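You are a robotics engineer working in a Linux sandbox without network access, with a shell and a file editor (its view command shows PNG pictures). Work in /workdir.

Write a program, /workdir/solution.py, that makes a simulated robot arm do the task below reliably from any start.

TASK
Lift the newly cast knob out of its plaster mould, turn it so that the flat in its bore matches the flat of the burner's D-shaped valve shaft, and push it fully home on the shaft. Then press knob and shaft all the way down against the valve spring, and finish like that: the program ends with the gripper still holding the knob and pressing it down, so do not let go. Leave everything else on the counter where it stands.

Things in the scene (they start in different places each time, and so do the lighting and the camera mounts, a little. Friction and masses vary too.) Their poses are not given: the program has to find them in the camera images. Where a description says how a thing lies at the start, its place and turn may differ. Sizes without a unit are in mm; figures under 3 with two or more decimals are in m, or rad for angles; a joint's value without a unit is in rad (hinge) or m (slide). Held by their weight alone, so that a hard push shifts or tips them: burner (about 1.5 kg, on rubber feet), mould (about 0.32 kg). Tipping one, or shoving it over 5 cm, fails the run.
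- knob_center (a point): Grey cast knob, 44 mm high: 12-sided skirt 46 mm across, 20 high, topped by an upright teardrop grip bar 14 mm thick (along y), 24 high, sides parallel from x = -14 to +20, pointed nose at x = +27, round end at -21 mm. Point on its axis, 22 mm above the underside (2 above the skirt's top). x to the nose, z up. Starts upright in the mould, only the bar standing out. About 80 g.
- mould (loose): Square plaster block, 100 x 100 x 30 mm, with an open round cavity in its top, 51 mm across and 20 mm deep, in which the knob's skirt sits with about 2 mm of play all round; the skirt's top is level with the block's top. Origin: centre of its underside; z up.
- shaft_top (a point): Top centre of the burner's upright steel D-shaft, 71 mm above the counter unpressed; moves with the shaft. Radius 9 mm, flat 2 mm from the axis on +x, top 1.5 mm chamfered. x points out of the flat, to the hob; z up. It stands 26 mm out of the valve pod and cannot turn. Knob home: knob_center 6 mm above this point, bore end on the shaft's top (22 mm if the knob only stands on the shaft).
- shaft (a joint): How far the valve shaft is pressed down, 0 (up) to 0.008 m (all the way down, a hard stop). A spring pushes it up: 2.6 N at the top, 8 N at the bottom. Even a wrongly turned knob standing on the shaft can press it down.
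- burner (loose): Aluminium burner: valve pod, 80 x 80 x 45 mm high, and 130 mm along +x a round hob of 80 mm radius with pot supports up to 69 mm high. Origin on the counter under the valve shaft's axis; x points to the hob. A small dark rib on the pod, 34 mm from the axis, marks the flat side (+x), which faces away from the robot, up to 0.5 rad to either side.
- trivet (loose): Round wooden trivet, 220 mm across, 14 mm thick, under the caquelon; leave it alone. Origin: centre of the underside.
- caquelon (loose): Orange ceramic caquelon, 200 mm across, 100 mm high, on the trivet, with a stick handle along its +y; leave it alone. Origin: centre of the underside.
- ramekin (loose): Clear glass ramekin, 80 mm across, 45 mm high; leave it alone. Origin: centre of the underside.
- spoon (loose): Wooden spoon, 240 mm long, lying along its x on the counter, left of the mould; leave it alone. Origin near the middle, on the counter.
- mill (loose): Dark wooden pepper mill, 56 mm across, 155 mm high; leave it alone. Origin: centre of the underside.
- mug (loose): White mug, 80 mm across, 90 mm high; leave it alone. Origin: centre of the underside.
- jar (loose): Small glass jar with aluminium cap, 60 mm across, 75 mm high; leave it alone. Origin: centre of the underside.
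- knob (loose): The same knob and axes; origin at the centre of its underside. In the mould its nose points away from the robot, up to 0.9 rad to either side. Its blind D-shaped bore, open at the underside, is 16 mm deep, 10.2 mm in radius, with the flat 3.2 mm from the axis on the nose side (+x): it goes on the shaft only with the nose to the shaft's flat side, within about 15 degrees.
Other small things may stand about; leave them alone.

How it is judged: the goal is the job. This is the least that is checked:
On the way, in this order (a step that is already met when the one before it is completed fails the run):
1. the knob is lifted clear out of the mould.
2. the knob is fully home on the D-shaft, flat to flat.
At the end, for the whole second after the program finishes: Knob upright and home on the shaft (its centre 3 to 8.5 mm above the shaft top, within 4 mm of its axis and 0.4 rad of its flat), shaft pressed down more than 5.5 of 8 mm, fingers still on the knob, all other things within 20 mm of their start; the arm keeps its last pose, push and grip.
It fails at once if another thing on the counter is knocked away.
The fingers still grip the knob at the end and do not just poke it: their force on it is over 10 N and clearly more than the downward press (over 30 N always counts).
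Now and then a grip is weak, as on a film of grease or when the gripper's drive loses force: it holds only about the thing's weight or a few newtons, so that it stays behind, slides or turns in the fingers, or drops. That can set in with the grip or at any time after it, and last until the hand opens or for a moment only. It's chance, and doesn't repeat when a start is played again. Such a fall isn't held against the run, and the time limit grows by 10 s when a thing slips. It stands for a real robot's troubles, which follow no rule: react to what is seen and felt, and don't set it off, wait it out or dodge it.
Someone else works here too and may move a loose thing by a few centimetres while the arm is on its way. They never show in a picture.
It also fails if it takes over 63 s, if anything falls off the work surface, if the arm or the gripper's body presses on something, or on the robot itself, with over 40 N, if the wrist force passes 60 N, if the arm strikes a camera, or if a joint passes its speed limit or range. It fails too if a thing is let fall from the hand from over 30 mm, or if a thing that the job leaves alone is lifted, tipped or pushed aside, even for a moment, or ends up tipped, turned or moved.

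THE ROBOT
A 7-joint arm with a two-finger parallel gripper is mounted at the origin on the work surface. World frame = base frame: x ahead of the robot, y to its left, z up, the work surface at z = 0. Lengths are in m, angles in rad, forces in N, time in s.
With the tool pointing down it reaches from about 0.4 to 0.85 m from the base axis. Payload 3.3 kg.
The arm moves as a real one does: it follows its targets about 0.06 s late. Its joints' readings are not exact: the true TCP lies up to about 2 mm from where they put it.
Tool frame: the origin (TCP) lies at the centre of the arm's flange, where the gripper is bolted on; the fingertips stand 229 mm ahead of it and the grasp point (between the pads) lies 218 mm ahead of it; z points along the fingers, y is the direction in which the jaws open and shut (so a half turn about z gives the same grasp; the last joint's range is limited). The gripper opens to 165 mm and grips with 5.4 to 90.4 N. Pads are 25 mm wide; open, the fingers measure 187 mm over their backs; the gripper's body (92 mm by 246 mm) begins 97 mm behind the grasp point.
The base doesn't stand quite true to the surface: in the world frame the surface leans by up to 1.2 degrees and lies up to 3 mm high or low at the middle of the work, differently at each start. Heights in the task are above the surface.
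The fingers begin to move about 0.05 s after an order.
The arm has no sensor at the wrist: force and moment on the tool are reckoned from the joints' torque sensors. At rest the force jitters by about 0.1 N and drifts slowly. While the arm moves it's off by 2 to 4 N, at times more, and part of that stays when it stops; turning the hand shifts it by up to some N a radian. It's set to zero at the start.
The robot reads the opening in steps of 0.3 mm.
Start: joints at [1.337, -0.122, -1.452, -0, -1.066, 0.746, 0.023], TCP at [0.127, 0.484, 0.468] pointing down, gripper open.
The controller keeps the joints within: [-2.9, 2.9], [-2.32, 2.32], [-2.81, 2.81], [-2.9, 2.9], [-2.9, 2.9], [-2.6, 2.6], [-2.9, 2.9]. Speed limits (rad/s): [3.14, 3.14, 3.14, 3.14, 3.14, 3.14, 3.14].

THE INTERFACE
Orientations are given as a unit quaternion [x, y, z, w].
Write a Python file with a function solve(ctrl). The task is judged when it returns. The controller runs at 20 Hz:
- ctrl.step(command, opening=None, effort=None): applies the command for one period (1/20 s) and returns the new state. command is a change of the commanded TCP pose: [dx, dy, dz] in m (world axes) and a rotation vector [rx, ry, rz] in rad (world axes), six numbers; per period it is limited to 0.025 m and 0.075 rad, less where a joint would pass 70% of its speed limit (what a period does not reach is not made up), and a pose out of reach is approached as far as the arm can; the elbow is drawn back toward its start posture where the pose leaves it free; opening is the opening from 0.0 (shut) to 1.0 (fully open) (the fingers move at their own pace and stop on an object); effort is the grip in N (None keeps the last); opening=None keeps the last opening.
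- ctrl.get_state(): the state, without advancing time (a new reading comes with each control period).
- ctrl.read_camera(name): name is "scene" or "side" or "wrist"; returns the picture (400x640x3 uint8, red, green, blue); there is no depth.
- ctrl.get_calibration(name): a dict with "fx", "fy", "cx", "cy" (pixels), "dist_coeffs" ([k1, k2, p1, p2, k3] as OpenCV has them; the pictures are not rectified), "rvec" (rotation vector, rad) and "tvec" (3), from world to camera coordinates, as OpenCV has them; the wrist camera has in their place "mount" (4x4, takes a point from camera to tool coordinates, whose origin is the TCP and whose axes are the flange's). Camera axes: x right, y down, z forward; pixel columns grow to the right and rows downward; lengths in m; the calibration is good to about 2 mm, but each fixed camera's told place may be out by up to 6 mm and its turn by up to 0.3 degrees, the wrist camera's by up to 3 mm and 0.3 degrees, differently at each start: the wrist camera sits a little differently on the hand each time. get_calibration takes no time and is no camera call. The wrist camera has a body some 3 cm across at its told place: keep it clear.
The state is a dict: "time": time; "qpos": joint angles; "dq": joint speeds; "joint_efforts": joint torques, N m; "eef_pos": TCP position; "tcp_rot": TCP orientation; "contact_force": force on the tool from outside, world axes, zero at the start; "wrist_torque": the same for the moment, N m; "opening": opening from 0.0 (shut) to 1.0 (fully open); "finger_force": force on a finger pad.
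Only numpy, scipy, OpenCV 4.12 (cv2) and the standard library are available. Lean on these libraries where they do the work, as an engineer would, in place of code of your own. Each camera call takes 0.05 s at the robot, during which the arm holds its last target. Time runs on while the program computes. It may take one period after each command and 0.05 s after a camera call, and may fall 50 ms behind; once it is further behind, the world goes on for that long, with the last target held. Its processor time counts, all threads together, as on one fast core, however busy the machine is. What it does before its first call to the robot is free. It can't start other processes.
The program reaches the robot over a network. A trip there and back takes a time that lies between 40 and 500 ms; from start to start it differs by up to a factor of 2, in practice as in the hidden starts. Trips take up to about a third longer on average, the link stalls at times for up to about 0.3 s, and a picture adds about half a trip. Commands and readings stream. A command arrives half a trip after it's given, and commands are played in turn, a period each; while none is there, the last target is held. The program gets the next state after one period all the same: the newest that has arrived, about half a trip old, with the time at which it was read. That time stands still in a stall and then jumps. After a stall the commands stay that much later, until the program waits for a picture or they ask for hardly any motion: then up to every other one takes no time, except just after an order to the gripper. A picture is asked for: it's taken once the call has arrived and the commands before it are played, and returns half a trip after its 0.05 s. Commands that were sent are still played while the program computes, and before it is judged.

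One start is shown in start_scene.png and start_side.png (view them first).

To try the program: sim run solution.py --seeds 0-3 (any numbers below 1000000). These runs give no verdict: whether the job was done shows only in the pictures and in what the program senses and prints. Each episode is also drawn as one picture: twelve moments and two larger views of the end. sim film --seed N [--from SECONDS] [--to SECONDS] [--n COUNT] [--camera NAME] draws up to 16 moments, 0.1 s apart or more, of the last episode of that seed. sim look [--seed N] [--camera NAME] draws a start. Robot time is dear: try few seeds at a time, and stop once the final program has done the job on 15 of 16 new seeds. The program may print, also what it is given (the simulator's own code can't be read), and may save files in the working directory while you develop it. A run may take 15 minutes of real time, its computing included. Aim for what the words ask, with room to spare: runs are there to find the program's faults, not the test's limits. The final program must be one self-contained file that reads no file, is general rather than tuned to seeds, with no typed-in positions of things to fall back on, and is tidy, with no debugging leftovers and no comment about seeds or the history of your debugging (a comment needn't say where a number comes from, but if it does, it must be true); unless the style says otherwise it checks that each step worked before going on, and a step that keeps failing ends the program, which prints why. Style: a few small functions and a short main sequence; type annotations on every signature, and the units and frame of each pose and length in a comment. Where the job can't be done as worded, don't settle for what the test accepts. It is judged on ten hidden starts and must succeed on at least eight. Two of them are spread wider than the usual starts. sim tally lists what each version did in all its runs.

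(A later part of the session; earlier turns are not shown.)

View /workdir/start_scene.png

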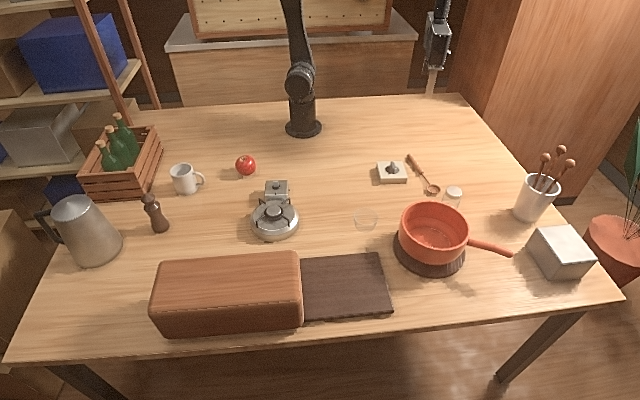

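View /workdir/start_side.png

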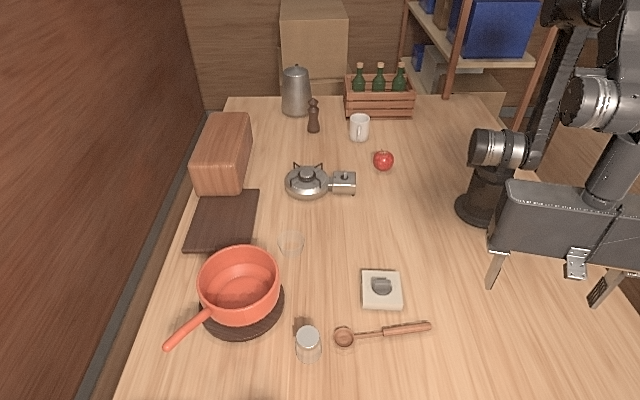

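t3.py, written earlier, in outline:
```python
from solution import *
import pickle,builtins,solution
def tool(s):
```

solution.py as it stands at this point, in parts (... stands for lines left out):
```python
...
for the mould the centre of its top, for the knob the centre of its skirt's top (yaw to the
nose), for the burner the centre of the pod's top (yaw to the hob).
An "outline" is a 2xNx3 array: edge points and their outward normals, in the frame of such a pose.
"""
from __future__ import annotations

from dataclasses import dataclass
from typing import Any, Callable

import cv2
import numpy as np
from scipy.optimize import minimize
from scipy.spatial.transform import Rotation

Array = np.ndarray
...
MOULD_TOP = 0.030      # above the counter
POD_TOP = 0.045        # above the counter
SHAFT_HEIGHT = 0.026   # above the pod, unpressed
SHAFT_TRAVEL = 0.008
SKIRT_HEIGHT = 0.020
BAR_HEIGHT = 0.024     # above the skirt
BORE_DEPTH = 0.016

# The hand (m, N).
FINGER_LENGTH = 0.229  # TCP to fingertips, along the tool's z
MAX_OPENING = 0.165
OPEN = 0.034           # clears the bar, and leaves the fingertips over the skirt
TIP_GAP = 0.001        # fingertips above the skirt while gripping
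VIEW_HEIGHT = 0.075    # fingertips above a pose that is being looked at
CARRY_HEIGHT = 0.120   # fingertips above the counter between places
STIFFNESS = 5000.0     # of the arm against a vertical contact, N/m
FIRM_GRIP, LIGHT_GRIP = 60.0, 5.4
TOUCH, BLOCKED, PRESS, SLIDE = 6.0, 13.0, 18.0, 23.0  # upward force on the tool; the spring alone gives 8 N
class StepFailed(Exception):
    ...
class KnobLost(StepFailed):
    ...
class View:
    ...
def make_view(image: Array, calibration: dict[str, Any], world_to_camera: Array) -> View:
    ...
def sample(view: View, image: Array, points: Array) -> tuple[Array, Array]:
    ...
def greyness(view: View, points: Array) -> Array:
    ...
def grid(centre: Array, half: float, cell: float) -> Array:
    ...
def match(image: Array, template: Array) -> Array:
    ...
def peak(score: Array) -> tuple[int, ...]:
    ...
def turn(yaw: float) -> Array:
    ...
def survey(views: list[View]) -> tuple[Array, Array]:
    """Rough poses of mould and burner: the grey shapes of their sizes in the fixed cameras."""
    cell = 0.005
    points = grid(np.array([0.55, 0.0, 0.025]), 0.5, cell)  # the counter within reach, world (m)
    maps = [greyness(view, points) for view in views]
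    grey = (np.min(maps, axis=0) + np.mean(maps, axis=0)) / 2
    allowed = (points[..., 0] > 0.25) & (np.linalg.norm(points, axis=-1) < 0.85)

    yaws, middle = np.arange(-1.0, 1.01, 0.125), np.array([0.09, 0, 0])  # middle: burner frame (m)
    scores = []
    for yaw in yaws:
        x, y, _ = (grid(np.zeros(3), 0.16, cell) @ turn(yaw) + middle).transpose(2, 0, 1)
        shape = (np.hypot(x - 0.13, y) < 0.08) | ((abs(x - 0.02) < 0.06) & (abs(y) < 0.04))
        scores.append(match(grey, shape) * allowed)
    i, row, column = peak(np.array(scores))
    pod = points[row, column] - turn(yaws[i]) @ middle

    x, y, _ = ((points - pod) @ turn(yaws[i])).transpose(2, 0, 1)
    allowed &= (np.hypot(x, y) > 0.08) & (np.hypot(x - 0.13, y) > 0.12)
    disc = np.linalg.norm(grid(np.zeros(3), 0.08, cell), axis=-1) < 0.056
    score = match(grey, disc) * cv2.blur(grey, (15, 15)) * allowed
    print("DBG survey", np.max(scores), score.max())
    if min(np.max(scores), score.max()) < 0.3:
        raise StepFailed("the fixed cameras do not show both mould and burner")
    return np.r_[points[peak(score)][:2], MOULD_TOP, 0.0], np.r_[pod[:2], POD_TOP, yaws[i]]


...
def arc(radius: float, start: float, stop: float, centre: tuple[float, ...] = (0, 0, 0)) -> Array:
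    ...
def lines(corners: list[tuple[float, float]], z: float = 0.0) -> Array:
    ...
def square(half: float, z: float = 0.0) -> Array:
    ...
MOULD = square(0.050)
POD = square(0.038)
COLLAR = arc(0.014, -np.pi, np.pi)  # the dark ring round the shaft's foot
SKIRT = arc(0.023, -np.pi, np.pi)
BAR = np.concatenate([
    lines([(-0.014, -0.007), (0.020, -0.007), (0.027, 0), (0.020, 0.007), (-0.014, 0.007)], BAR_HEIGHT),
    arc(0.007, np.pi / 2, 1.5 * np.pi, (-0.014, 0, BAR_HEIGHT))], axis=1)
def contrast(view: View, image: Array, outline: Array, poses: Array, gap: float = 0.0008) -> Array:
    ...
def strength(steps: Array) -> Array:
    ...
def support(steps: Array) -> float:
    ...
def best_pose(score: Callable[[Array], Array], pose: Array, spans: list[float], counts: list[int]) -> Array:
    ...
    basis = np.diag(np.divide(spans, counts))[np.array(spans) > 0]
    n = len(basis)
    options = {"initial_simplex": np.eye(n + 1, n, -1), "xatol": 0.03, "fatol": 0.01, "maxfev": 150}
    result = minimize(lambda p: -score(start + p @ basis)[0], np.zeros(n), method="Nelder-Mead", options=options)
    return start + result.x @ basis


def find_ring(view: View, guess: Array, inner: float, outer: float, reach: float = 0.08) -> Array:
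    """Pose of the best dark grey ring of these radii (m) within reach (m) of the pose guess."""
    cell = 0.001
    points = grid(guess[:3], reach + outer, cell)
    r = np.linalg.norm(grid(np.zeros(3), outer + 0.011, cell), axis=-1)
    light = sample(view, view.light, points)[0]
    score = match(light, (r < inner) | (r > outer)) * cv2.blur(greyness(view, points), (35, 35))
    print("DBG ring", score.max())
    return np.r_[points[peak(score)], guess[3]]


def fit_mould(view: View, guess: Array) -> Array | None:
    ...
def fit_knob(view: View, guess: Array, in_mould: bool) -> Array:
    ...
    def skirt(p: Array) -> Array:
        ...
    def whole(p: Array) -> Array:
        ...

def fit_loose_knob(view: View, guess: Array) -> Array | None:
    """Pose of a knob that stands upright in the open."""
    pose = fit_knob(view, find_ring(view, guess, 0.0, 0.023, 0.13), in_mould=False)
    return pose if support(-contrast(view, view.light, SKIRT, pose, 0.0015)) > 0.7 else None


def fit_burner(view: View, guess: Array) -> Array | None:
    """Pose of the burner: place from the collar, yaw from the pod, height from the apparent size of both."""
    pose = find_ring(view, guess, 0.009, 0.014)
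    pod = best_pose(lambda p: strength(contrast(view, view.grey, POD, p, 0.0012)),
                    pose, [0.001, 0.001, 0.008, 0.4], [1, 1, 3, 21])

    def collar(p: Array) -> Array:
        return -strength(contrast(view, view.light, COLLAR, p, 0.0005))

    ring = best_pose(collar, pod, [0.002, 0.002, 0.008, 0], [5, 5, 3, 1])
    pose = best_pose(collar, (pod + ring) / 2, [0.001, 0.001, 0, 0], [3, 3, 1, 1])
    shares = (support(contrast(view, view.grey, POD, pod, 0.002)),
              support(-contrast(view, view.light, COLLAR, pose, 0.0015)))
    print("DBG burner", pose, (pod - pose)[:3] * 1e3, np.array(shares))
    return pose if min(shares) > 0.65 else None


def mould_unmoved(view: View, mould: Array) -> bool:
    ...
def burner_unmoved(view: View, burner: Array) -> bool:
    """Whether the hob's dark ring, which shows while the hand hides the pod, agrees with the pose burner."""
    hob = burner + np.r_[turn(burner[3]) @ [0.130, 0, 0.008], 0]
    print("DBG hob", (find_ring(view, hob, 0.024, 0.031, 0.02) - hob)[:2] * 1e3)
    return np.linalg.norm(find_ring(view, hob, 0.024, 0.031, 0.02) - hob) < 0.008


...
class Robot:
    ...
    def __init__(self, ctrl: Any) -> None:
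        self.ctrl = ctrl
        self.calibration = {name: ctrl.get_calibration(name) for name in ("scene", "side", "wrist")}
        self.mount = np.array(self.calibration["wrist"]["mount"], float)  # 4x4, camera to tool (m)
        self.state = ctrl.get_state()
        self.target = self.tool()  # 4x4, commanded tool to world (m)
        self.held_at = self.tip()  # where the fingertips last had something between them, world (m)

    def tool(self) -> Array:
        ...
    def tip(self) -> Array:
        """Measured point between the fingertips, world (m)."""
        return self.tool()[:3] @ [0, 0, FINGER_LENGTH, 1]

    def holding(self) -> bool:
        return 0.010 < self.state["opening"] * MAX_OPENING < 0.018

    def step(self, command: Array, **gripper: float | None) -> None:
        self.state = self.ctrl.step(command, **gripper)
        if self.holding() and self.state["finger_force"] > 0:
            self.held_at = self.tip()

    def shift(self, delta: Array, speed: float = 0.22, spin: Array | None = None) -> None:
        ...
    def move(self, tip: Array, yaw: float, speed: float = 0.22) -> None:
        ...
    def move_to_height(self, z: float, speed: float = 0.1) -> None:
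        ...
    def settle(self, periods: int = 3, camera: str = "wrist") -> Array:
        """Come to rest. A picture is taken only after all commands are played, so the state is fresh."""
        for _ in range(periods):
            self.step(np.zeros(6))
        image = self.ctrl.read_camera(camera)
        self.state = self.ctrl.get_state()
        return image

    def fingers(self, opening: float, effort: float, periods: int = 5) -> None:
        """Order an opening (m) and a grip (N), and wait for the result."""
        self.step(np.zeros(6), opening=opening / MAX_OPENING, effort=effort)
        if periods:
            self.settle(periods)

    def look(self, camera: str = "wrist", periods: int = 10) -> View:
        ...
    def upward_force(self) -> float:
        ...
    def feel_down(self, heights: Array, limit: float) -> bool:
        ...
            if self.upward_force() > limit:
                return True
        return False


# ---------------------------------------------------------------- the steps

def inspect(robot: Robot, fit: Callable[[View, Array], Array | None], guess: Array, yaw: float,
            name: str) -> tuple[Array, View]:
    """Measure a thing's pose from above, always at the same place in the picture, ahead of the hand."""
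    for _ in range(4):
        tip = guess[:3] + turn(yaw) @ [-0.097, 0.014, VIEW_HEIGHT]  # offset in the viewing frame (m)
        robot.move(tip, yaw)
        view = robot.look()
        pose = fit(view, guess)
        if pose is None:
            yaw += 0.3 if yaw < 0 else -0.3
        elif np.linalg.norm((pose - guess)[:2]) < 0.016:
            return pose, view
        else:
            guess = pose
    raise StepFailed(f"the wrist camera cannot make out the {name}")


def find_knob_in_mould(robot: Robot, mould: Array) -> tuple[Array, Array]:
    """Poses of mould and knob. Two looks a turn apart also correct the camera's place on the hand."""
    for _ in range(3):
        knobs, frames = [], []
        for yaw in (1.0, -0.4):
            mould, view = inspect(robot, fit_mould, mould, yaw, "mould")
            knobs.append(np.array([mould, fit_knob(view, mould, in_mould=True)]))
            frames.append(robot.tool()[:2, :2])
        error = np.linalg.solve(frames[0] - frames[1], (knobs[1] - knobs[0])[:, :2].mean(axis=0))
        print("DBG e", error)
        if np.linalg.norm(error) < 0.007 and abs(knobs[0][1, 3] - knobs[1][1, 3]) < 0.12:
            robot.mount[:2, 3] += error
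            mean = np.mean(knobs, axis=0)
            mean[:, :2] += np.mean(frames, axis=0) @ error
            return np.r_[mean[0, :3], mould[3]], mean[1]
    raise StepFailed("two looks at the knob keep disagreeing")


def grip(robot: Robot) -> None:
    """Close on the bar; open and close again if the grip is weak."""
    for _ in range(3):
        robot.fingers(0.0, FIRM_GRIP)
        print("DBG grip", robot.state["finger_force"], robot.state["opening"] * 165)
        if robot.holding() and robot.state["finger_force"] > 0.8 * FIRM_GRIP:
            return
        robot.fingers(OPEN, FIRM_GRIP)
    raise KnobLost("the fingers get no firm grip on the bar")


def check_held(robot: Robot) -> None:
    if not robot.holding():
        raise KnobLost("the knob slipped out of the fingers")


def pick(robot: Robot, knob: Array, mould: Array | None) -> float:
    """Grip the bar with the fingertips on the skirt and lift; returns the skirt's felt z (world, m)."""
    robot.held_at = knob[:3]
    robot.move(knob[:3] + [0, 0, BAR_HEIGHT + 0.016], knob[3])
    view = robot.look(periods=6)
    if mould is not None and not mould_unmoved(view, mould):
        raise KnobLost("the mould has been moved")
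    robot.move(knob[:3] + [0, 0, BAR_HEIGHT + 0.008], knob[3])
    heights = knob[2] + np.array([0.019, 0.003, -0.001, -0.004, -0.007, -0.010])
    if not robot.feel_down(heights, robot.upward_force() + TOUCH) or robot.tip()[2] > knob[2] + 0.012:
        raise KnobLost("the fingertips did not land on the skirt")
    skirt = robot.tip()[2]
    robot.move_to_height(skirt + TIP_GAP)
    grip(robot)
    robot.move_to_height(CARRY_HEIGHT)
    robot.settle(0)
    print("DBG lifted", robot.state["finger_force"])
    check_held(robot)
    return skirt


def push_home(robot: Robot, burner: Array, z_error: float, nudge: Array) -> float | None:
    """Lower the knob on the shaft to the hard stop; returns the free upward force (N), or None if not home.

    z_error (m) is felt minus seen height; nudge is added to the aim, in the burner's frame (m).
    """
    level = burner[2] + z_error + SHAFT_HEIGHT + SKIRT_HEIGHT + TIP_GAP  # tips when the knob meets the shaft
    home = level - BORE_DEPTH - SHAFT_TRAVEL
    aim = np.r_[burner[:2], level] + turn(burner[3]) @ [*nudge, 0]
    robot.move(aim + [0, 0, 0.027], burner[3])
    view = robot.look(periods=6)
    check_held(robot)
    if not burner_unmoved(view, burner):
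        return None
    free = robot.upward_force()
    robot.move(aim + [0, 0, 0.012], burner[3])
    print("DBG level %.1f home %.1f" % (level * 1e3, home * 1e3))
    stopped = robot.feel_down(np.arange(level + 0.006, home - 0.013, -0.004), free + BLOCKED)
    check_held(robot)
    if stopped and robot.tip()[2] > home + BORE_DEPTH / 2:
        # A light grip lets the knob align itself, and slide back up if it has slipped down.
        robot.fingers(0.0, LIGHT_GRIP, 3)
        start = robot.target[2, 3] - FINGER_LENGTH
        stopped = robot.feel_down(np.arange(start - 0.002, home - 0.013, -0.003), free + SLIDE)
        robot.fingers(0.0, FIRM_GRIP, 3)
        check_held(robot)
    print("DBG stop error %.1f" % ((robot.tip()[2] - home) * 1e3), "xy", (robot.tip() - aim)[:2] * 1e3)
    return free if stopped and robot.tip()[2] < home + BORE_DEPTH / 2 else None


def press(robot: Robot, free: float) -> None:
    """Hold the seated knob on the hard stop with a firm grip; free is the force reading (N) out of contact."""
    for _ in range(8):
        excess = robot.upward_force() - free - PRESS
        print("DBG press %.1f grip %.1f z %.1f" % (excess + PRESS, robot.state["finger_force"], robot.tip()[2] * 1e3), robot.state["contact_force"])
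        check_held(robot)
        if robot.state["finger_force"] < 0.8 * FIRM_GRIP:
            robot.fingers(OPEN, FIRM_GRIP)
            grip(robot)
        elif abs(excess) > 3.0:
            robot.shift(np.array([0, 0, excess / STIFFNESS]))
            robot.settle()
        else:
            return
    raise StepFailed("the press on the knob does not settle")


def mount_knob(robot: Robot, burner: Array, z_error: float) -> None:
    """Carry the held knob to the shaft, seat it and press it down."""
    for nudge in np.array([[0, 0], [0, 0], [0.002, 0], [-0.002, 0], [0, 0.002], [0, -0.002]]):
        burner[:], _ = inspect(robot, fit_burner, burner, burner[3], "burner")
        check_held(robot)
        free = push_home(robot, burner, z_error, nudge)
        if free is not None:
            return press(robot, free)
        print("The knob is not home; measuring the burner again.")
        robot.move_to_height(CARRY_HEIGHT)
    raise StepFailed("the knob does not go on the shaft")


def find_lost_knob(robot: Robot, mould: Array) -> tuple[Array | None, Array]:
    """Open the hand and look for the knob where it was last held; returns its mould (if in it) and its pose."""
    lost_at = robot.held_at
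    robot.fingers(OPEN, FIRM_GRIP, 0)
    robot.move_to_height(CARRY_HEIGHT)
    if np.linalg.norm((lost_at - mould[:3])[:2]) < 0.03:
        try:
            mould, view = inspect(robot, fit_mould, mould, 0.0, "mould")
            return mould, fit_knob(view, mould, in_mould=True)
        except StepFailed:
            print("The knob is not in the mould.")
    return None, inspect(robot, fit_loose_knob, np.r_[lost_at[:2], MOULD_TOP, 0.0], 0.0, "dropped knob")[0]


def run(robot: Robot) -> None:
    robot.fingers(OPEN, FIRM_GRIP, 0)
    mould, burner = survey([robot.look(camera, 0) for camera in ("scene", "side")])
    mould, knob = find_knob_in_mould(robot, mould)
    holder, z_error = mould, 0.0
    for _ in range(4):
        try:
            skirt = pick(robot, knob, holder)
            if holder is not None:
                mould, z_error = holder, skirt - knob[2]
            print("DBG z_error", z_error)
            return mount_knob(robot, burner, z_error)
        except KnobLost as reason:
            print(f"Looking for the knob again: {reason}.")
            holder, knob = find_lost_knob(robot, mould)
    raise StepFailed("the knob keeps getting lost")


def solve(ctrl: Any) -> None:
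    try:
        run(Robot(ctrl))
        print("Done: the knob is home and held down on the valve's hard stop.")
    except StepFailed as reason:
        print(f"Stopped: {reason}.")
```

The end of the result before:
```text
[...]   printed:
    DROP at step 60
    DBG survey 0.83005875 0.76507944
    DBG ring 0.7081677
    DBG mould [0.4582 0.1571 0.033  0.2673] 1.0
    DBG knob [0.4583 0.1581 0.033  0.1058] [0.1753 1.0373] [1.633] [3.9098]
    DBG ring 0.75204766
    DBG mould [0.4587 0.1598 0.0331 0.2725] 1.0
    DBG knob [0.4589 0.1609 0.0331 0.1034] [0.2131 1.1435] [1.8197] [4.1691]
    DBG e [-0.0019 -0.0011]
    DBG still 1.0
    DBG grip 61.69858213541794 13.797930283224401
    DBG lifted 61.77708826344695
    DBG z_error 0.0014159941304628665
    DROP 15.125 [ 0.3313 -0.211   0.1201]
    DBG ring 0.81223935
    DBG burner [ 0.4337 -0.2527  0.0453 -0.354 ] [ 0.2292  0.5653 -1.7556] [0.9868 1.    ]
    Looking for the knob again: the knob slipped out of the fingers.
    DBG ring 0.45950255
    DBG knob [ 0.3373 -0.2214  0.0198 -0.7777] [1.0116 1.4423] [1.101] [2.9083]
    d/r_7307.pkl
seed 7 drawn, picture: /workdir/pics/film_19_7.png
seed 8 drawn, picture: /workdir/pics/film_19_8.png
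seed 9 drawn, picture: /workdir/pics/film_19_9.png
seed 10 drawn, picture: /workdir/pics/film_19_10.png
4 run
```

```bash
cd /workdir; python3 -c "
import pickle,cv2,numpy as np
R=[]
for f,ii in (('47379',(-4,-1)),('7307',(-2,-1)),):
  C,P,L=pickle.load(open(f'd/r_{f}.pkl','rb'))
  R.append(np.hstack([P[i][1][:,:,::-1] for i in ii]))
cv2.imwrite('m1.png',np.vstack(R))
for c,k,s in L[-25:]: print(round(s['time'],2),c[:3].round(4),s['eef_pos'].round(4),s['contact_force'].round(1))
"; sim film --seed 10 --from 15 --to 21.4 --n 12 --camera scene
```

View /workdir/m1.png

View /workdir/pics/film_19_10.png

```text
19.62 [ 0.0084 -0.002  -0.0037] [ 0.2385 -0.1978  0.3314] [-1.4  2.2  0.4]
19.68 [ 0.0087 -0.0021 -0.0038] [ 0.2415 -0.1984  0.3293] [-0.8  1.1  0.2]
19.71 [ 0.0087 -0.0021 -0.0038] [ 0.2443 -0.199   0.3278] [-1.7  0.7  2. ]
19.76 [ 0.0084 -0.002  -0.0037] [ 0.2495 -0.2002  0.3253] [-0.2  0.8  0.4]
19.84 [ 0.0078 -0.0019 -0.0035] [ 0.2606 -0.2028  0.3203] [-1.3  0.5 -0.1]
19.88 [ 0.007  -0.0017 -0.0031] [ 0.267  -0.2044  0.3174] [ 1.1  0.9 -0.7]
19.89 [ 0.006  -0.0014 -0.0027] [ 0.2683 -0.2047  0.3169] [0.4 0.6 0. ]
19.94 [ 0.0049 -0.0012 -0.0022] [ 0.2767 -0.2067  0.3131] [0.2 0.9 0.4]
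20.02 [ 0.0037 -0.0009 -0.0016] [ 0.2896 -0.2097  0.3073] [1.5 1.4 0.4]
20.09 [ 0.0025 -0.0006 -0.0011] [ 0.3026 -0.2121  0.3028] [-1.3  8.4 23.6]
20.14 [ 0.0014 -0.0003 -0.0006] [ 0.3125 -0.2131  0.3012] [ 4.5  6.9 17.4]
20.18 [ 0.0006 -0.0001 -0.0003] [ 0.3198 -0.2156  0.2989] [ 5.   0.8 15.2]
20.23 [ 0.0001 -0.     -0.    ] [ 0.3266 -0.2173  0.2973] [ 5.4  3.8 26.9]
20.28 [0. 0. 0.] [ 0.3302 -0.218   0.2967] [-0.   7.1 39.1]
20.33 [0. 0. 0.] [ 0.334  -0.2187  0.2964] [-0.5  8.7 44.4]
20.38 [0. 0. 0.] [ 0.3365 -0.2192  0.2963] [ 1.5  9.  44.5]
20.43 [0. 0. 0.] [ 0.3386 -0.2196  0.2963] [ 0.3 11.2 45.2]
20.48 [0. 0. 0.] [ 0.34   -0.2198  0.2963] [ 3.6  8.3 43.5]
20.54 [0. 0. 0.] [ 0.3404 -0.2199  0.2963] [ 3.2  9.4 43. ]
20.91 [-0.0001 -0.     -0.0007] [ 0.3404 -0.2198  0.2963] [ 2.5  9.2 42.7]
20.96 [-0.0004 -0.0002 -0.0031] [ 0.3404 -0.2199  0.2963] [ 2.6  9.1 42.6]
21.08 [-0.0006 -0.0003 -0.0043] [ 0.3404 -0.2199  0.2964] [ 2.6  9.1 42.7]
21.08 [-0.0004 -0.0002 -0.0031] [ 0.3404 -0.2199  0.2964] [ 2.6  9.1 42.7]
21.12 [-0.0001 -0.     -0.0007] [ 0.3404 -0.2199  0.2963] [ 2.3  9.1 42.7]
21.18 [ 0.      0.     -0.0008] [ 0.3404 -0.2199  0.2964] [ 2.5  9.1 42.7]
picture: /workdir/pics/part_0_10.png
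```

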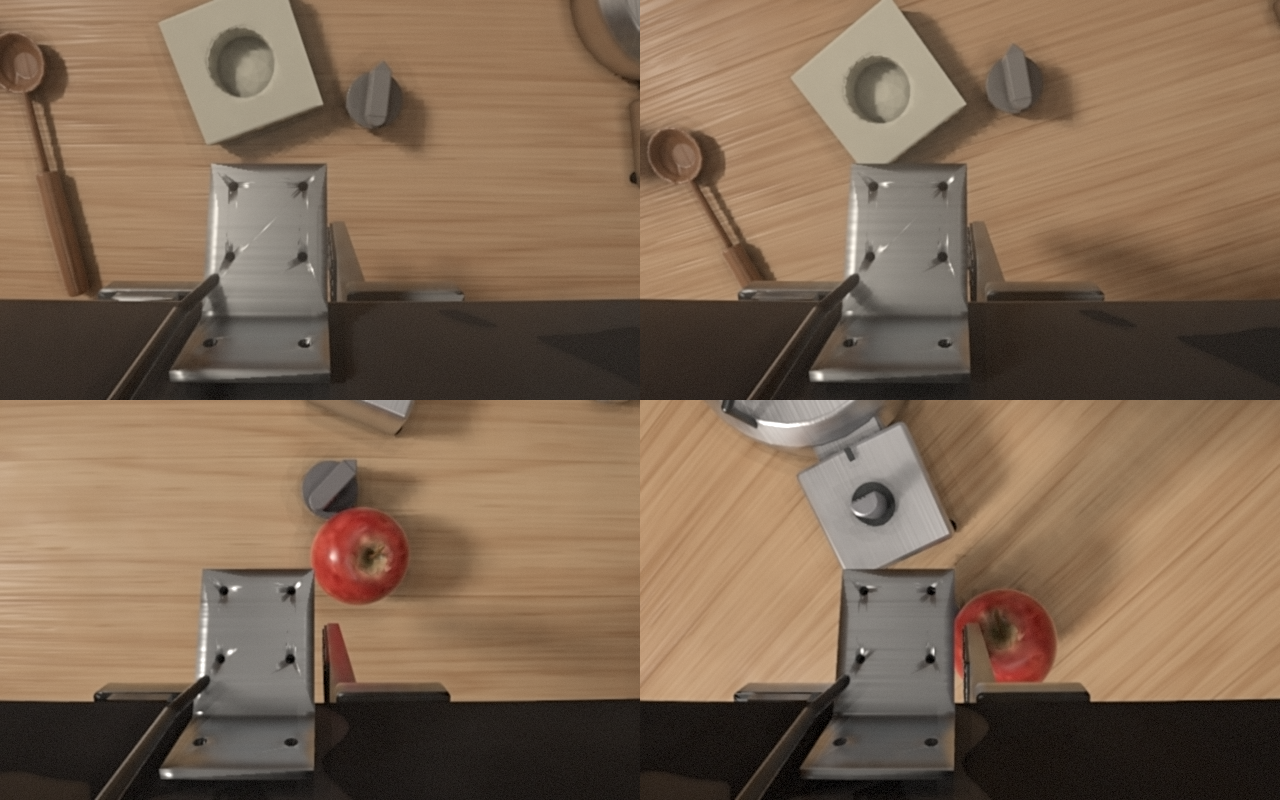

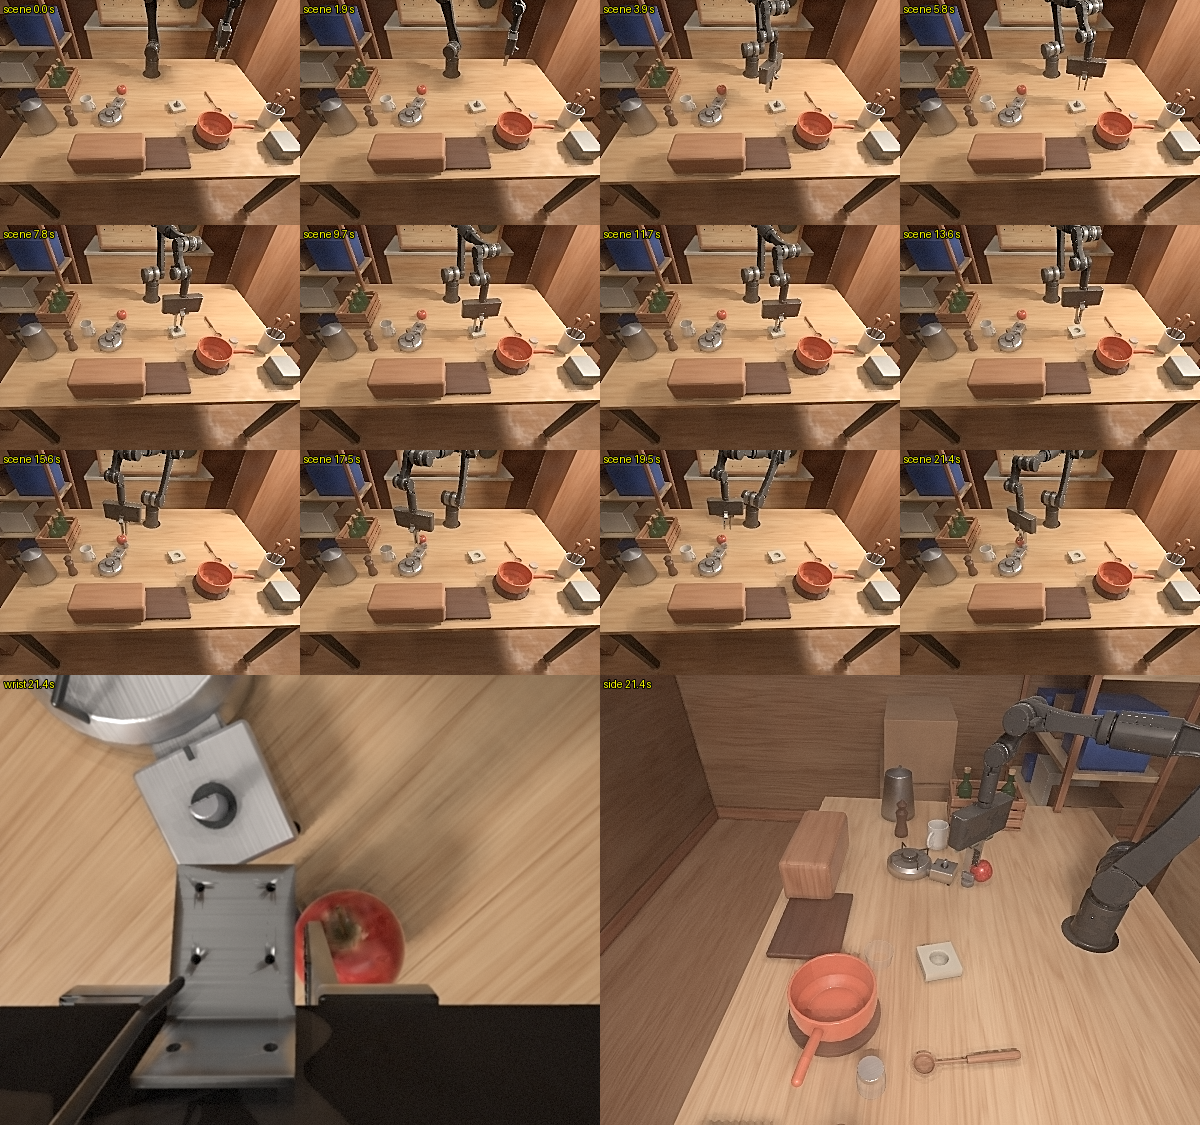

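```bash
cd /workdir; cat > t6.py <<'E'
from t3 import *
import glob
np.set_printoptions(precision=2)
NOSE=lines([(0.020,-0.007),(0.027,0),(0.020,0.007)],BAR_HEIGHT)
def stats(v,k):
    d=grid(k[:3],.04,.001);r=np.linalg.norm(d-k[:3],axis=-1);L=sample(v,v.light,d)[0];G=sample(v,v.grey,d)[0]/L
    c=abs(contrast(v,v.light,BAR,k,.001))
    return np.array([strength(c)[0],np.mean(c>.05),np.median(c),np.median(L[r<20])/np.median(L[(r>31)&(r<38)]),np.median(G[r<20]),np.median(G[(r>31)&(r<38)]),-contrast(v,v.light,NOSE,k,.001).mean()])
for f in sorted(glob.glob('d/r_*.pkl')):
    C,P,L=pickle.load(open(f,'rb'))
    views=[mk(C,*p) for p in P[:2]];m,b=survey(views)
    cell=.005;points=grid(np.array([.55,0,.025]),.55,cell);maps=[greyness(v,points) for v in views]
    allowed=(points[...,0]>.18)&(np.linalg.norm(points,axis=-1)<.85)
    x,y,_=((points-b[:3])@turn(b[3])).transpose(2,0,1);allowed&=(np.hypot(x,y)>.08)&(np.hypot(x-.13,y)>.12)
    far=np.linalg.norm(points-m[:3],axis=-1)>.06
    disc=np.linalg.norm(grid(np.zeros(3),.08,cell),axis=-1)<.058
    g=(np.min(maps,0)+np.mean(maps,0))/2
    S=[match(g,disc)*cv2.blur(g,(15,15)),np.prod([np.maximum(match(a,disc),0) for a in maps],0)*cv2.blur(np.min(maps,0),(19,19))]
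    print(f,[np.array([(s*allowed*~far).max(),(s*allowed*far).max()]) for s in S])
    if '6180' in f: continue
    v=mk(C,*P[2]);p=fit_mould(v,m);print('   knob',stats(v,fit_knob(v,p,True)))
C,P,L=pickle.load(open('d/r_47379.pkl','rb'))
for p in P[-4:]:
    v=mk(C,*p);m=fit_mould(v,np.array([.483,.25,.03,0]));print('empty',stats(v,fit_knob(v,m,True)),stats(v,fit_knob(v,m,False)))
    k=fit_knob(v,find_ring(v,np.array([.46,.14,.02,0]),0,.023,.02),False);print('loose',k*1e3,stats(v,k))
C,P,L=pickle.load(open('d/r_7307.pkl','rb'));v=mk(C,*P[-2]);k=fit_knob(v,np.array([.337,-.221,.02,0]),False);print(stats(v,k))
E
python3 t6.py
```

```text
d/r_19448.pkl [array([0.84, 0.6 ], dtype=float32), array([0.61, 0.19], dtype=float32)]
   knob [2.24 1.   0.26  nan 0.69  nan 0.08]
d/r_24798.pkl [array([0.76, 0.53], dtype=float32), array([0.54, 0.14], dtype=float32)]
   knob [2.45 1.   0.29  nan 0.72  nan 0.3 ]
d/r_28432.pkl [array([0.81, 0.76], dtype=float32), array([0.52, 0.31], dtype=float32)]
   knob [2.05 0.95 0.17  nan 0.68  nan 0.15]
d/r_345788.pkl [array([0.85, 0.62], dtype=float32), array([0.54, 0.2 ], dtype=float32)]
   knob [2.24 1.   0.29  nan 0.65  nan 0.05]
d/r_3717.pkl [array([0.85, 0.69], dtype=float32), array([0.59, 0.25], dtype=float32)]
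   knob [2.25 1.   0.23  nan 0.66  nan 0.05]
d/r_38051.pkl [array([0.82, 0.6 ], dtype=float32), array([0.56, 0.16], dtype=float32)]
   knob [2.39 1.   0.29  nan 0.65  nan 0.14]
d/r_389.pkl [array([0.78, 0.34], dtype=float32), array([0.57, 0.13], dtype=float32)]
   knob [1.91 0.96 0.19  nan 0.52  nan 0.08]
d/r_3996.pkl [array([0.77, 0.57], dtype=float32), array([0.51, 0.17], dtype=float32)]
   knob [2.14 0.96 0.22  nan 0.61  nan 0.18]
d/r_47379.pkl [array([0.83, 0.62], dtype=float32), array([0.6 , 0.17], dtype=float32)]
   knob [2.08 0.98 0.2   nan 0.62  nan 0.12]
d/r_6180.pkl [array([0.87, 0.51], dtype=float32), array([0.64, 0.14], dtype=float32)]
d/r_7307.pkl [array([0.78, 0.58], dtype=float32), array([0.6 , 0.17], dtype=float32)]
   knob [2.42 1.   0.32  nan 0.65  nan 0.17]
empty [1.44 0.69 0.1   nan 0.6   nan 0.21] [ 1.04  0.45  0.05   nan  0.6    nan -0.01]
loose [ 445.52  133.92   43.37 -139.04] [ 1.22  0.51  0.06   nan -0.01   nan  0.02]
empty [1.31 0.67 0.08  nan 0.59  nan 0.2 ] [1.04 0.49 0.05  nan 0.59  nan 0.02]
loose [  445.79   133.82    40.33 -3168.35] [ 1.12  0.51  0.06   nan -0.02   nan  0.08]
empty [1.39 0.71 0.07  nan 0.59  nan 0.23] [1.09 0.53 0.05  nan 0.6   nan 0.04]
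loose [ 445.38  133.96   44.82 -130.04] [ 1.23  0.55  0.05   nan -0.01   nan  0.01]
empty [1.32 0.71 0.07  nan 0.59  nan 0.2 ] [1.04 0.47 0.05  nan 0.59  nan 0.02]
loose [ 445.87  133.57   39.16 3106.79] [ 1.14  0.56  0.05   nan -0.02   nan  0.07]
[1.94 0.96 0.15  nan 0.    nan 0.12]
numpy/_core/fromnumeric.py:3860: RuntimeWarning: Mean of empty slice.
  return _methods._mean(a, axis=axis, dtype=dtype,
numpy/_core/_methods.py:144: RuntimeWarning: invalid value encountered in divide
  ret = ret.dtype.type(ret / rcount)
```

```bash
cd /workdir; python3 - <<'E'
s=open('solution.py').read()
def rep(a,b):
    global s
    assert s.count(a)==1,a
    s=s.replace(a,b)
def between(a,b,new):
    global s
    i=s.index(a);j=s.index(b) if b else len(s)
    s=s[:i]+new+s[j:]
rep("from typing import Any, Callable","from typing import Any, Callable, Iterator")
rep("0.025]), 0.5, cell)","0.025]), 0.55, cell)")
rep("    allowed = (points[..., 0] > 0.25) & (np.linalg.norm(points, axis=-1) < 0.85)","    radius = np.linalg.norm(points, axis=-1)\n    allowed = (points[..., 0] > 0.15) & (radius > 0.25) & (radius < 0.85)")
rep("< 0.056\n    score = match(grey, disc) * cv2.blur(grey, (15, 15)) * allowed","""< 0.058
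    score = np.prod([match(m, disc).clip(0) for m in maps], axis=0) * allowed
    score *= cv2.blur(np.min(maps, axis=0), (19, 19))""")
rep("if min(np.max(scores), score.max()) < 0.3:","if np.max(scores) < 0.4 or score.max() < 0.1:")
between("def find_ring(","def fit_burner(",'''def dark_rings(view: View, guess: Array, inner: float, outer: float, reach: float = 0.08) -> Iterator[Array]:
    """Poses of dark grey rings with these radii (m) within reach (m) of the pose guess, best first."""
    cell = 0.001
    points = grid(guess[:3], reach + outer, cell)
    r = np.linalg.norm(grid(np.zeros(3), outer + 0.011, cell), axis=-1)
    light = sample(view, view.light, points)[0]
    score = match(light, (r < inner) | (r > outer)) * cv2.blur(greyness(view, points), (35, 35))
    for _ in range(4):
        centre = points[peak(score)]
        yield np.r_[centre, guess[3]]
        score[np.linalg.norm(points - centre, axis=-1) < outer] = -1


def fit_mould(view: View, guess: Array) -> Array | None:
    """Pose of the mould, found by the dark disc in its middle; its height comes from its apparent size."""
    for pose in dark_rings(view, guess, 0.0, 0.0255):
        pose = best_pose(lambda p: strength(contrast(view, view.grey, MOULD, p, 0.002)),
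                         pose, [0, 0, 0, 0.8], [1, 1, 1, 41])
        pose = best_pose(lambda p: strength(contrast(view, view.grey, MOULD, p)),
                         pose, [0.002, 0.002, 0.012, 0.02], [3, 3, 5, 3])
        print("DBG mould", pose, support(contrast(view, view.grey, MOULD, pose, 0.0015)))
        if support(contrast(view, view.grey, MOULD, pose, 0.0015)) > 0.75:
            return pose
    return None


def fit_bar(view: View, skirt: Callable[[Array], Array], pose: Array) -> Array | None:
    """Pose of the knob, from that of its skirt and the skirt's score; None if no upright bar shows there."""
    pose = best_pose(lambda p: skirt(p) + strength(abs(contrast(view, view.light, BAR, p))),
                     pose * [1, 1, 1, 0], [0.001, 0.001, 0, np.pi], [3, 3, 1, 121])
    print("DBG knob", pose, skirt(pose), support(abs(contrast(view, view.light, BAR, pose, 0.001))))
    return pose if support(abs(contrast(view, view.light, BAR, pose, 0.001))) > 0.8 else None


def fit_seated_knob(view: View, mould: Array) -> Array | None:
    """Pose of the knob in the mould, where its skirt is lighter than the gap round it."""
    def skirt(p: Array) -> Array:
        return strength(contrast(view, view.light, SKIRT, p))

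    return fit_bar(view, skirt, best_pose(skirt, mould, [0.002, 0.002, 0, 0], [5, 5, 1, 1]))


def fit_loose_knob(view: View, guess: Array) -> Array | None:
    """Pose of a knob that stands upright in the open, darker or greyer than what it stands on."""
    def edges(p: Array) -> Array:
        return np.maximum(-contrast(view, view.light, SKIRT, p), contrast(view, view.grey, SKIRT, p))

    def skirt(p: Array) -> Array:
        return strength(edges(p))

    for pose in dark_rings(view, guess, 0.0, 0.023, 0.14):
        pose = fit_bar(view, skirt, best_pose(skirt, pose, [0.004, 0.004, 0.024, 0], [9, 9, 7, 1]))
        if pose is not None and support(edges(pose)) > 0.7:
            return pose
    return None


''')
rep("pose = find_ring(view, guess, 0.009, 0.014)","pose = next(dark_rings(view, guess, 0.009, 0.014))")
rep("[0.001, 0.001, 0.008, 0.4], [1, 1, 3, 21]","[0.001, 0.001, 0.012, 0.4], [1, 1, 5, 21]")
s=s.replace("find_ring(view, hob, 0.024, 0.031, 0.02)","next(dark_rings(view, hob, 0.024, 0.031, 0.02))")
rep("OPEN = 0.034           # clears the bar, and leaves the fingertips over the skirt","OPEN = 0.028           # clears the bar, and leaves the fingertips over the skirt")
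rep('''        self.held_at = self.tip()  #''','''        self.carrying = False
        self.held_at = self.tip()  #''')
rep('''        self.state = self.ctrl.get_state()
        return image''','''        self.state = self.ctrl.get_state()
        if self.carrying and not self.holding():
            raise KnobLost("the knob slipped out of the fingers")
        return image''')
rep('''        self.step(np.zeros(6), opening=opening''','''        self.carrying &= opening == 0
        self.step(np.zeros(6), opening=opening''')
between("def inspect(",None,'''def inspect(robot: Robot, fit: Callable[[View, Array], Array | None], guess: Array,
            yaw: float) -> tuple[Array | None, View]:
    """Measure a thing's pose from above, always at the same place in the picture, ahead of the hand."""
    close, wide = np.array([-0.097, 0.014, VIEW_HEIGHT]), np.array([-0.110, 0.014, 0.2])  # tips, view frame (m)
    offset = close
    for _ in range(5):
        robot.move(np.r_[guess[:2], max(guess[2], MOULD_TOP)] + turn(yaw) @ offset, yaw)
        view = robot.look()
        pose = fit(view, guess)
        if pose is None and offset is wide:
            break
        if pose is not None and offset is close and np.linalg.norm((pose - guess)[:2]) < 0.016:
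            return pose, view
        guess, offset = (guess, wide) if pose is None else (pose, close)
    return None, view


def find_knob_in_mould(robot: Robot, mould: Array) -> tuple[Array, Array]:
    """Poses of mould and knob. Two looks a turn apart also correct the camera's place on the hand."""
    looks: list[tuple[Array, Array]] = []  # [mould, knob] poses, and the tool's x and y axes in the world
    for yaw in (1.0, -0.4, 0.8, -0.6, 0.6):
        found, view = inspect(robot, fit_mould, mould, yaw)
        knob = None if found is None else fit_seated_knob(view, found)
        if knob is None:
            continue
        mould = found
        looks.append((np.array([mould, knob]), robot.tool()[:2, :2]))
        if len(looks) < 2:
            continue
        poses, axes = map(np.array, zip(*looks[-2:]))
        error = np.linalg.solve(axes[0] - axes[1], (poses[1] - poses[0])[:, :2].mean(axis=0))  # tool frame (m)
        print("DBG e", error)
        turned = np.linalg.norm(axes[0] - axes[1]) > 1
        if turned and np.linalg.norm(error) < 0.007 and abs(poses[0, 1, 3] - poses[1, 1, 3]) < 0.12:
            robot.mount[:2, 3] += error
            mean = poses.mean(axis=0)
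            mean[:, :2] += axes.mean(axis=0) @ error
            return np.r_[mean[0, :3], mould[3]], mean[1]
    raise StepFailed("no two looks at the knob in its mould agree")


def grip(robot: Robot) -> None:
    """Close on the bar; open and close again if the grip is weak."""
    for _ in range(4):
        robot.fingers(0.0, FIRM_GRIP)
        print("DBG grip", robot.state["finger_force"], robot.state["opening"] * 165)
        if not robot.holding():
            raise KnobLost("the fingers did not close on the bar")
        if robot.gripping_firmly():
            robot.carrying = True
            return
        robot.fingers(OPEN, FIRM_GRIP)
    raise StepFailed("the grip stays weak")


def pick(robot: Robot, knob: Array, mould: Array | None) -> float:
    """Grip the bar with the fingertips on the skirt and lift; returns the skirt's felt z (world, m)."""
    robot.held_at = knob[:3]
    robot.move(knob[:3] + [0, 0, max(VIEW_HEIGHT, robot.tip()[2] - knob[2])], knob[3])
    robot.move_to_height(knob[2] + BAR_HEIGHT + 0.020)
    view = robot.look(periods=6)
    if robot.upward_force() > BLOCKED:
        raise StepFailed("something stands in the way above the knob")
    if mould is not None and not mould_unmoved(view, mould):
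        raise KnobLost("the mould has been moved")
    robot.move(knob[:3] + [0, 0, BAR_HEIGHT + 0.008], knob[3])
    heights = knob[2] + np.array([0.019, 0.004, 0.000, -0.004, -0.008, -0.012, -0.016])
    if not robot.feel_down(heights, robot.upward_force() + TOUCH) or robot.tip()[2] > knob[2] + 0.014:
        raise KnobLost("the fingertips did not land on the skirt")
    skirt = robot.tip()[2]
    robot.move_to_height(skirt + TIP_GAP)
    grip(robot)
    robot.move_to_height(CARRY_HEIGHT)
    robot.settle(0)
    print("DBG lifted", robot.state["finger_force"])
    return skirt


def push_home(robot: Robot, burner: Array, z_error: float, nudge: Array) -> float | None:
    """Lower the knob on the shaft to the hard stop; returns the force reading (N) out of contact, None if not home.

    z_error (m) is felt minus seen height; nudge is added to the aim, x and y in the burner's frame (m).
    A knob that only stands on the shaft meets the stop a bore's depth too high.
    """
    level = burner[2] + z_error + SHAFT_HEIGHT + SKIRT_HEIGHT + TIP_GAP  # tips' z when the knob meets the shaft
    home = level - BORE_DEPTH - SHAFT_TRAVEL
    aim = np.r_[burner[:2], level] + turn(burner[3]) @ [*nudge, 0]
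    robot.move(aim + [0, 0, 0.027], burner[3])
    if not burner_unmoved(robot.look(periods=6), burner):
        return None
    free = robot.upward_force()
    robot.move(aim + [0, 0, 0.012], burner[3])
    print("DBG level %.1f home %.1f" % (level * 1e3, home * 1e3))
    stopped = robot.feel_down(np.arange(level + 0.006, home - 0.013, -0.004), free + BLOCKED)
    if stopped and robot.tip()[2] > home + BORE_DEPTH / 2:
        # A light grip lets the knob align itself, and slide back up if it has slipped down.
        robot.fingers(0.0, LIGHT_GRIP, 3)
        start = robot.target[2, 3] - FINGER_LENGTH
        stopped = robot.feel_down(np.arange(start - 0.001, home - 0.013, -0.003), free + SLIDE)
        robot.fingers(0.0, FIRM_GRIP, 3)
    print("DBG stop error %.1f" % ((robot.tip()[2] - home) * 1e3), "xy", (robot.tip() - aim)[:2] * 1e3)
    return free if stopped and robot.tip()[2] < home + BORE_DEPTH / 2 else None


def press(robot: Robot, free: float) -> None:
    """Hold the seated knob on the hard stop with a firm grip; free is the force reading (N) out of contact."""
    for _ in range(10):
        excess = robot.upward_force() - free - PRESS
        print("DBG press %.1f grip %.1f z %.1f" % (excess + PRESS, robot.state["finger_force"], robot.tip()[2] * 1e3), robot.state["contact_force"])
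        if abs(excess) > 3.0:
            robot.shift(np.array([0, 0, excess / STIFFNESS]))
            robot.settle()
        elif robot.gripping_firmly():
            return
        else:
            robot.fingers(OPEN, FIRM_GRIP)
            grip(robot)
    raise StepFailed("the press on the knob does not settle")


def fit_knob_on_shaft(robot: Robot, burner: Array, z_error: float) -> None:
    """Carry the held knob to the shaft, seat it and press it down; updates the pose burner."""
    for nudge in np.array([[0, 0], [0, 0], [-0.002, 0], [0.002, 0], [0, 0.002], [0, -0.002]]):
        found, _ = inspect(robot, fit_burner, burner, burner[3])
        if found is None:
            raise StepFailed("the wrist camera cannot make out the burner")
        burner[:] = found
        free = push_home(robot, burner, z_error, nudge)
        if free is not None:
            return press(robot, free)
        print("The knob is not home; measuring the burner again.")
        robot.move_to_height(CARRY_HEIGHT)
    raise StepFailed("the knob does not go on the shaft")


def find_lost_knob(robot: Robot, mould: Array, burner: Array) -> tuple[Array | None, Array]:
    """Open the hand and look where the knob was last held; returns the poses of mould (if it is in it) and knob."""
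    guess = np.r_[robot.held_at[:2], MOULD_TOP, 0.0]
    if np.linalg.norm((guess - burner)[:2]) < 0.03:
        guess[2] = burner[2] + SHAFT_HEIGHT
    robot.fingers(OPEN, FIRM_GRIP, 0)
    robot.move_to_height(max(CARRY_HEIGHT, guess[2] + VIEW_HEIGHT))
    if np.linalg.norm((guess - mould)[:2]) < 0.05:
        found, view = inspect(robot, fit_mould, mould, 0.0)
        knob = None if found is None else fit_seated_knob(view, found)
        if knob is not None:
            return found, knob
    knob, _ = inspect(robot, fit_loose_knob, guess, 0.0)
    if knob is None:
        raise StepFailed("the dropped knob is not to be seen standing upright")
    return None, knob


def run(robot: Robot) -> None:
    robot.fingers(OPEN, FIRM_GRIP, 0)
    mould, burner = survey([robot.look(camera, 0) for camera in ("scene", "side")])
    mould, knob = find_knob_in_mould(robot, mould)
    holder, z_error = mould, 0.0
    for _ in range(4):
        try:
            skirt = pick(robot, knob, holder)
            if holder is not None:
                mould, z_error = holder, skirt - knob[2]
            print("DBG z_error", z_error, skirt - knob[2])
            return fit_knob_on_shaft(robot, burner, z_error)
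        except KnobLost as reason:
            print(f"Looking for the knob again: {reason}.")
            holder, knob = find_lost_knob(robot, mould, burner)
    raise StepFailed("the knob keeps getting lost")


def solve(ctrl: Any) -> None:
    try:
        run(Robot(ctrl))
        print("Done: the knob is home and held down on the valve's hard stop.")
    except StepFailed as reason:
        print(f"Stopped: {reason}.")
''')
rep('''    def step(self, command''','''    def gripping_firmly(self) -> bool:
        return self.state["finger_force"] > 0.8 * FIRM_GRIP

    def step(self, command''')
open('solution.py','w').write(s)
E
cat > t7.py <<'E'
from t3 import *
import time,glob
np.set_printoptions(precision=4)
solution.print=print
C,P,L=pickle.load(open('d/r_47379.pkl','rb'))
for p in P[-4:]:
    v=mk(C,*p);t=time.process_time();print('=>',fit_loose_knob(v,np.array([.47,.21,.03,0])),time.process_time()-t)
C,P,L=pickle.load(open('d/r_7307.pkl','rb'));v=mk(C,*P[-2]);print('=>',fit_loose_knob(v,np.array([.33,-.21,.03,0])))
for f in sorted(glob.glob('d/r_*.pkl')):
    if '6180' in f: continue
    C,P,L=pickle.load(open(f,'rb'));m,b=survey([mk(C,*p) for p in P[:2]])
    for i in (2,3): v=mk(C,*P[i]);fit_seated_knob(v,fit_mould(v,m))
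E
python3 t7.py | grep -v 'DBG mould'
```

```text
DBG knob [ 0.478   0.2415  0.0609 -0.6352] [2.3878] 0.6
DBG knob [ 0.4456  0.1303  0.0466 -2.8292] [1.0271] 0.36363636363636365
DBG knob [0.5017 0.2499 0.0559 1.6138] [0.4109] 0.40476190476190477
DBG knob [ 0.4266  0.2447  0.022  -1.5192] [0.3219] 0.2545454545454545
=> None 0.1842542599999999
DBG knob [ 0.4774  0.2427  0.0601 -0.7323] [2.3865] 0.5454545454545454
DBG knob [ 0.4438  0.1323  0.0567 -2.7651] [1.0168] 0.43636363636363634
DBG knob [ 0.511   0.2507  0.0297 -0.8425] [0.8418] 0.34545454545454546
DBG knob [0.4494 0.1628 0.0633 0.6428] [0.9522] 0.4909090909090909
=> None 0.18009279
DBG knob [ 0.4779  0.2415  0.0604 -0.6283] [2.4194] 0.6363636363636364
DBG knob [ 0.4455  0.1301  0.0449 -2.8777] [1.0199] 0.36363636363636365
DBG knob [0.4999 0.2533 0.0586 1.6168] [0.4931] 0.34545454545454546
DBG knob [ 0.4265  0.2474  0.0133 -1.5509] [0.3587] 0.2727272727272727
=> None 0.20261328999999995
DBG knob [ 0.4774  0.2428  0.0602 -0.7703] [2.3789] 0.6
DBG knob [ 0.4447  0.13    0.0362 -2.9184] [0.9878] 0.34545454545454546
DBG knob [ 0.5111  0.2513  0.0289 -0.84  ] [0.8424] 0.34545454545454546
DBG knob [ 0.4486  0.1615  0.0571 -2.5077] [0.9014] 0.32727272727272727
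=> None 0.17904659
DBG knob [ 0.335  -0.2202  0.0236 -0.7881] [1.8178] 0.9272727272727272
=> [ 0.335  -0.2202  0.0236 -0.7881]
DBG survey 0.86342466 0.60881025
DBG knob [ 0.4582  0.1732  0.031  -0.3574] [1.8493] 1.0
DBG knob [ 0.4571  0.1733  0.0304 -0.3483] [1.7505] 1.0
DBG survey 0.9402172 0.5403583
DBG knob [0.3272 0.3085 0.0359 0.0293] [1.3767] 1.0
DBG knob [0.3271 0.3095 0.0362 0.0186] [1.4499] 1.0
DBG survey 0.9337385 0.52316517
DBG knob [ 0.4549  0.255   0.0301 -0.2417] [1.5235] 0.9454545454545454
DBG knob [ 0.4544  0.2538  0.0295 -0.2643] [1.376] 0.9272727272727272
DBG survey 0.83882684 0.53521335
DBG knob [ 0.4542  0.2082  0.0315 -0.7231] [1.9421] 1.0
DBG knob [ 0.4518  0.209   0.0337 -0.7142] [1.8591] 0.9818181818181818
DBG survey 0.87060577 0.5855902
DBG knob [ 0.4093  0.1648  0.0319 -0.6233] [1.4416] 1.0
DBG knob [ 0.4087  0.16    0.0314 -0.6405] [1.4787] 1.0
DBG survey 0.91849107 0.5642289
DBG knob [ 0.4052  0.3511  0.0222 -0.2842] [1.4443] 1.0
DBG knob [ 0.4008  0.3528  0.0234 -0.2932] [1.5565] 0.9818181818181818
DBG survey 0.93337184 0.5736191
DBG knob [0.4187 0.3293 0.0365 0.2054] [1.7457] 0.9272727272727272
DBG knob [0.4174 0.3279 0.0379 0.2029] [1.76] 0.9818181818181818
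DBG survey 0.9183141 0.50755423
DBG knob [ 0.5621  0.3189  0.0295 -0.2897] [1.5627] 0.9636363636363636
DBG knob [ 0.562   0.3162  0.0292 -0.2905] [1.5651] 0.9454545454545454
DBG survey 0.9222713 0.60148
DBG knob [ 0.484   0.2495  0.0296 -0.1051] [1.0242] 0.9636363636363636
DBG knob [ 0.4809  0.2474  0.0299 -0.1067] [1.0876] 0.9636363636363636
DBG survey 0.83005863 0.60371614
DBG knob [0.4583 0.1582 0.033  0.1054] [1.6337] 1.0
DBG knob [0.4589 0.161  0.0331 0.1021] [1.8179] 1.0
```

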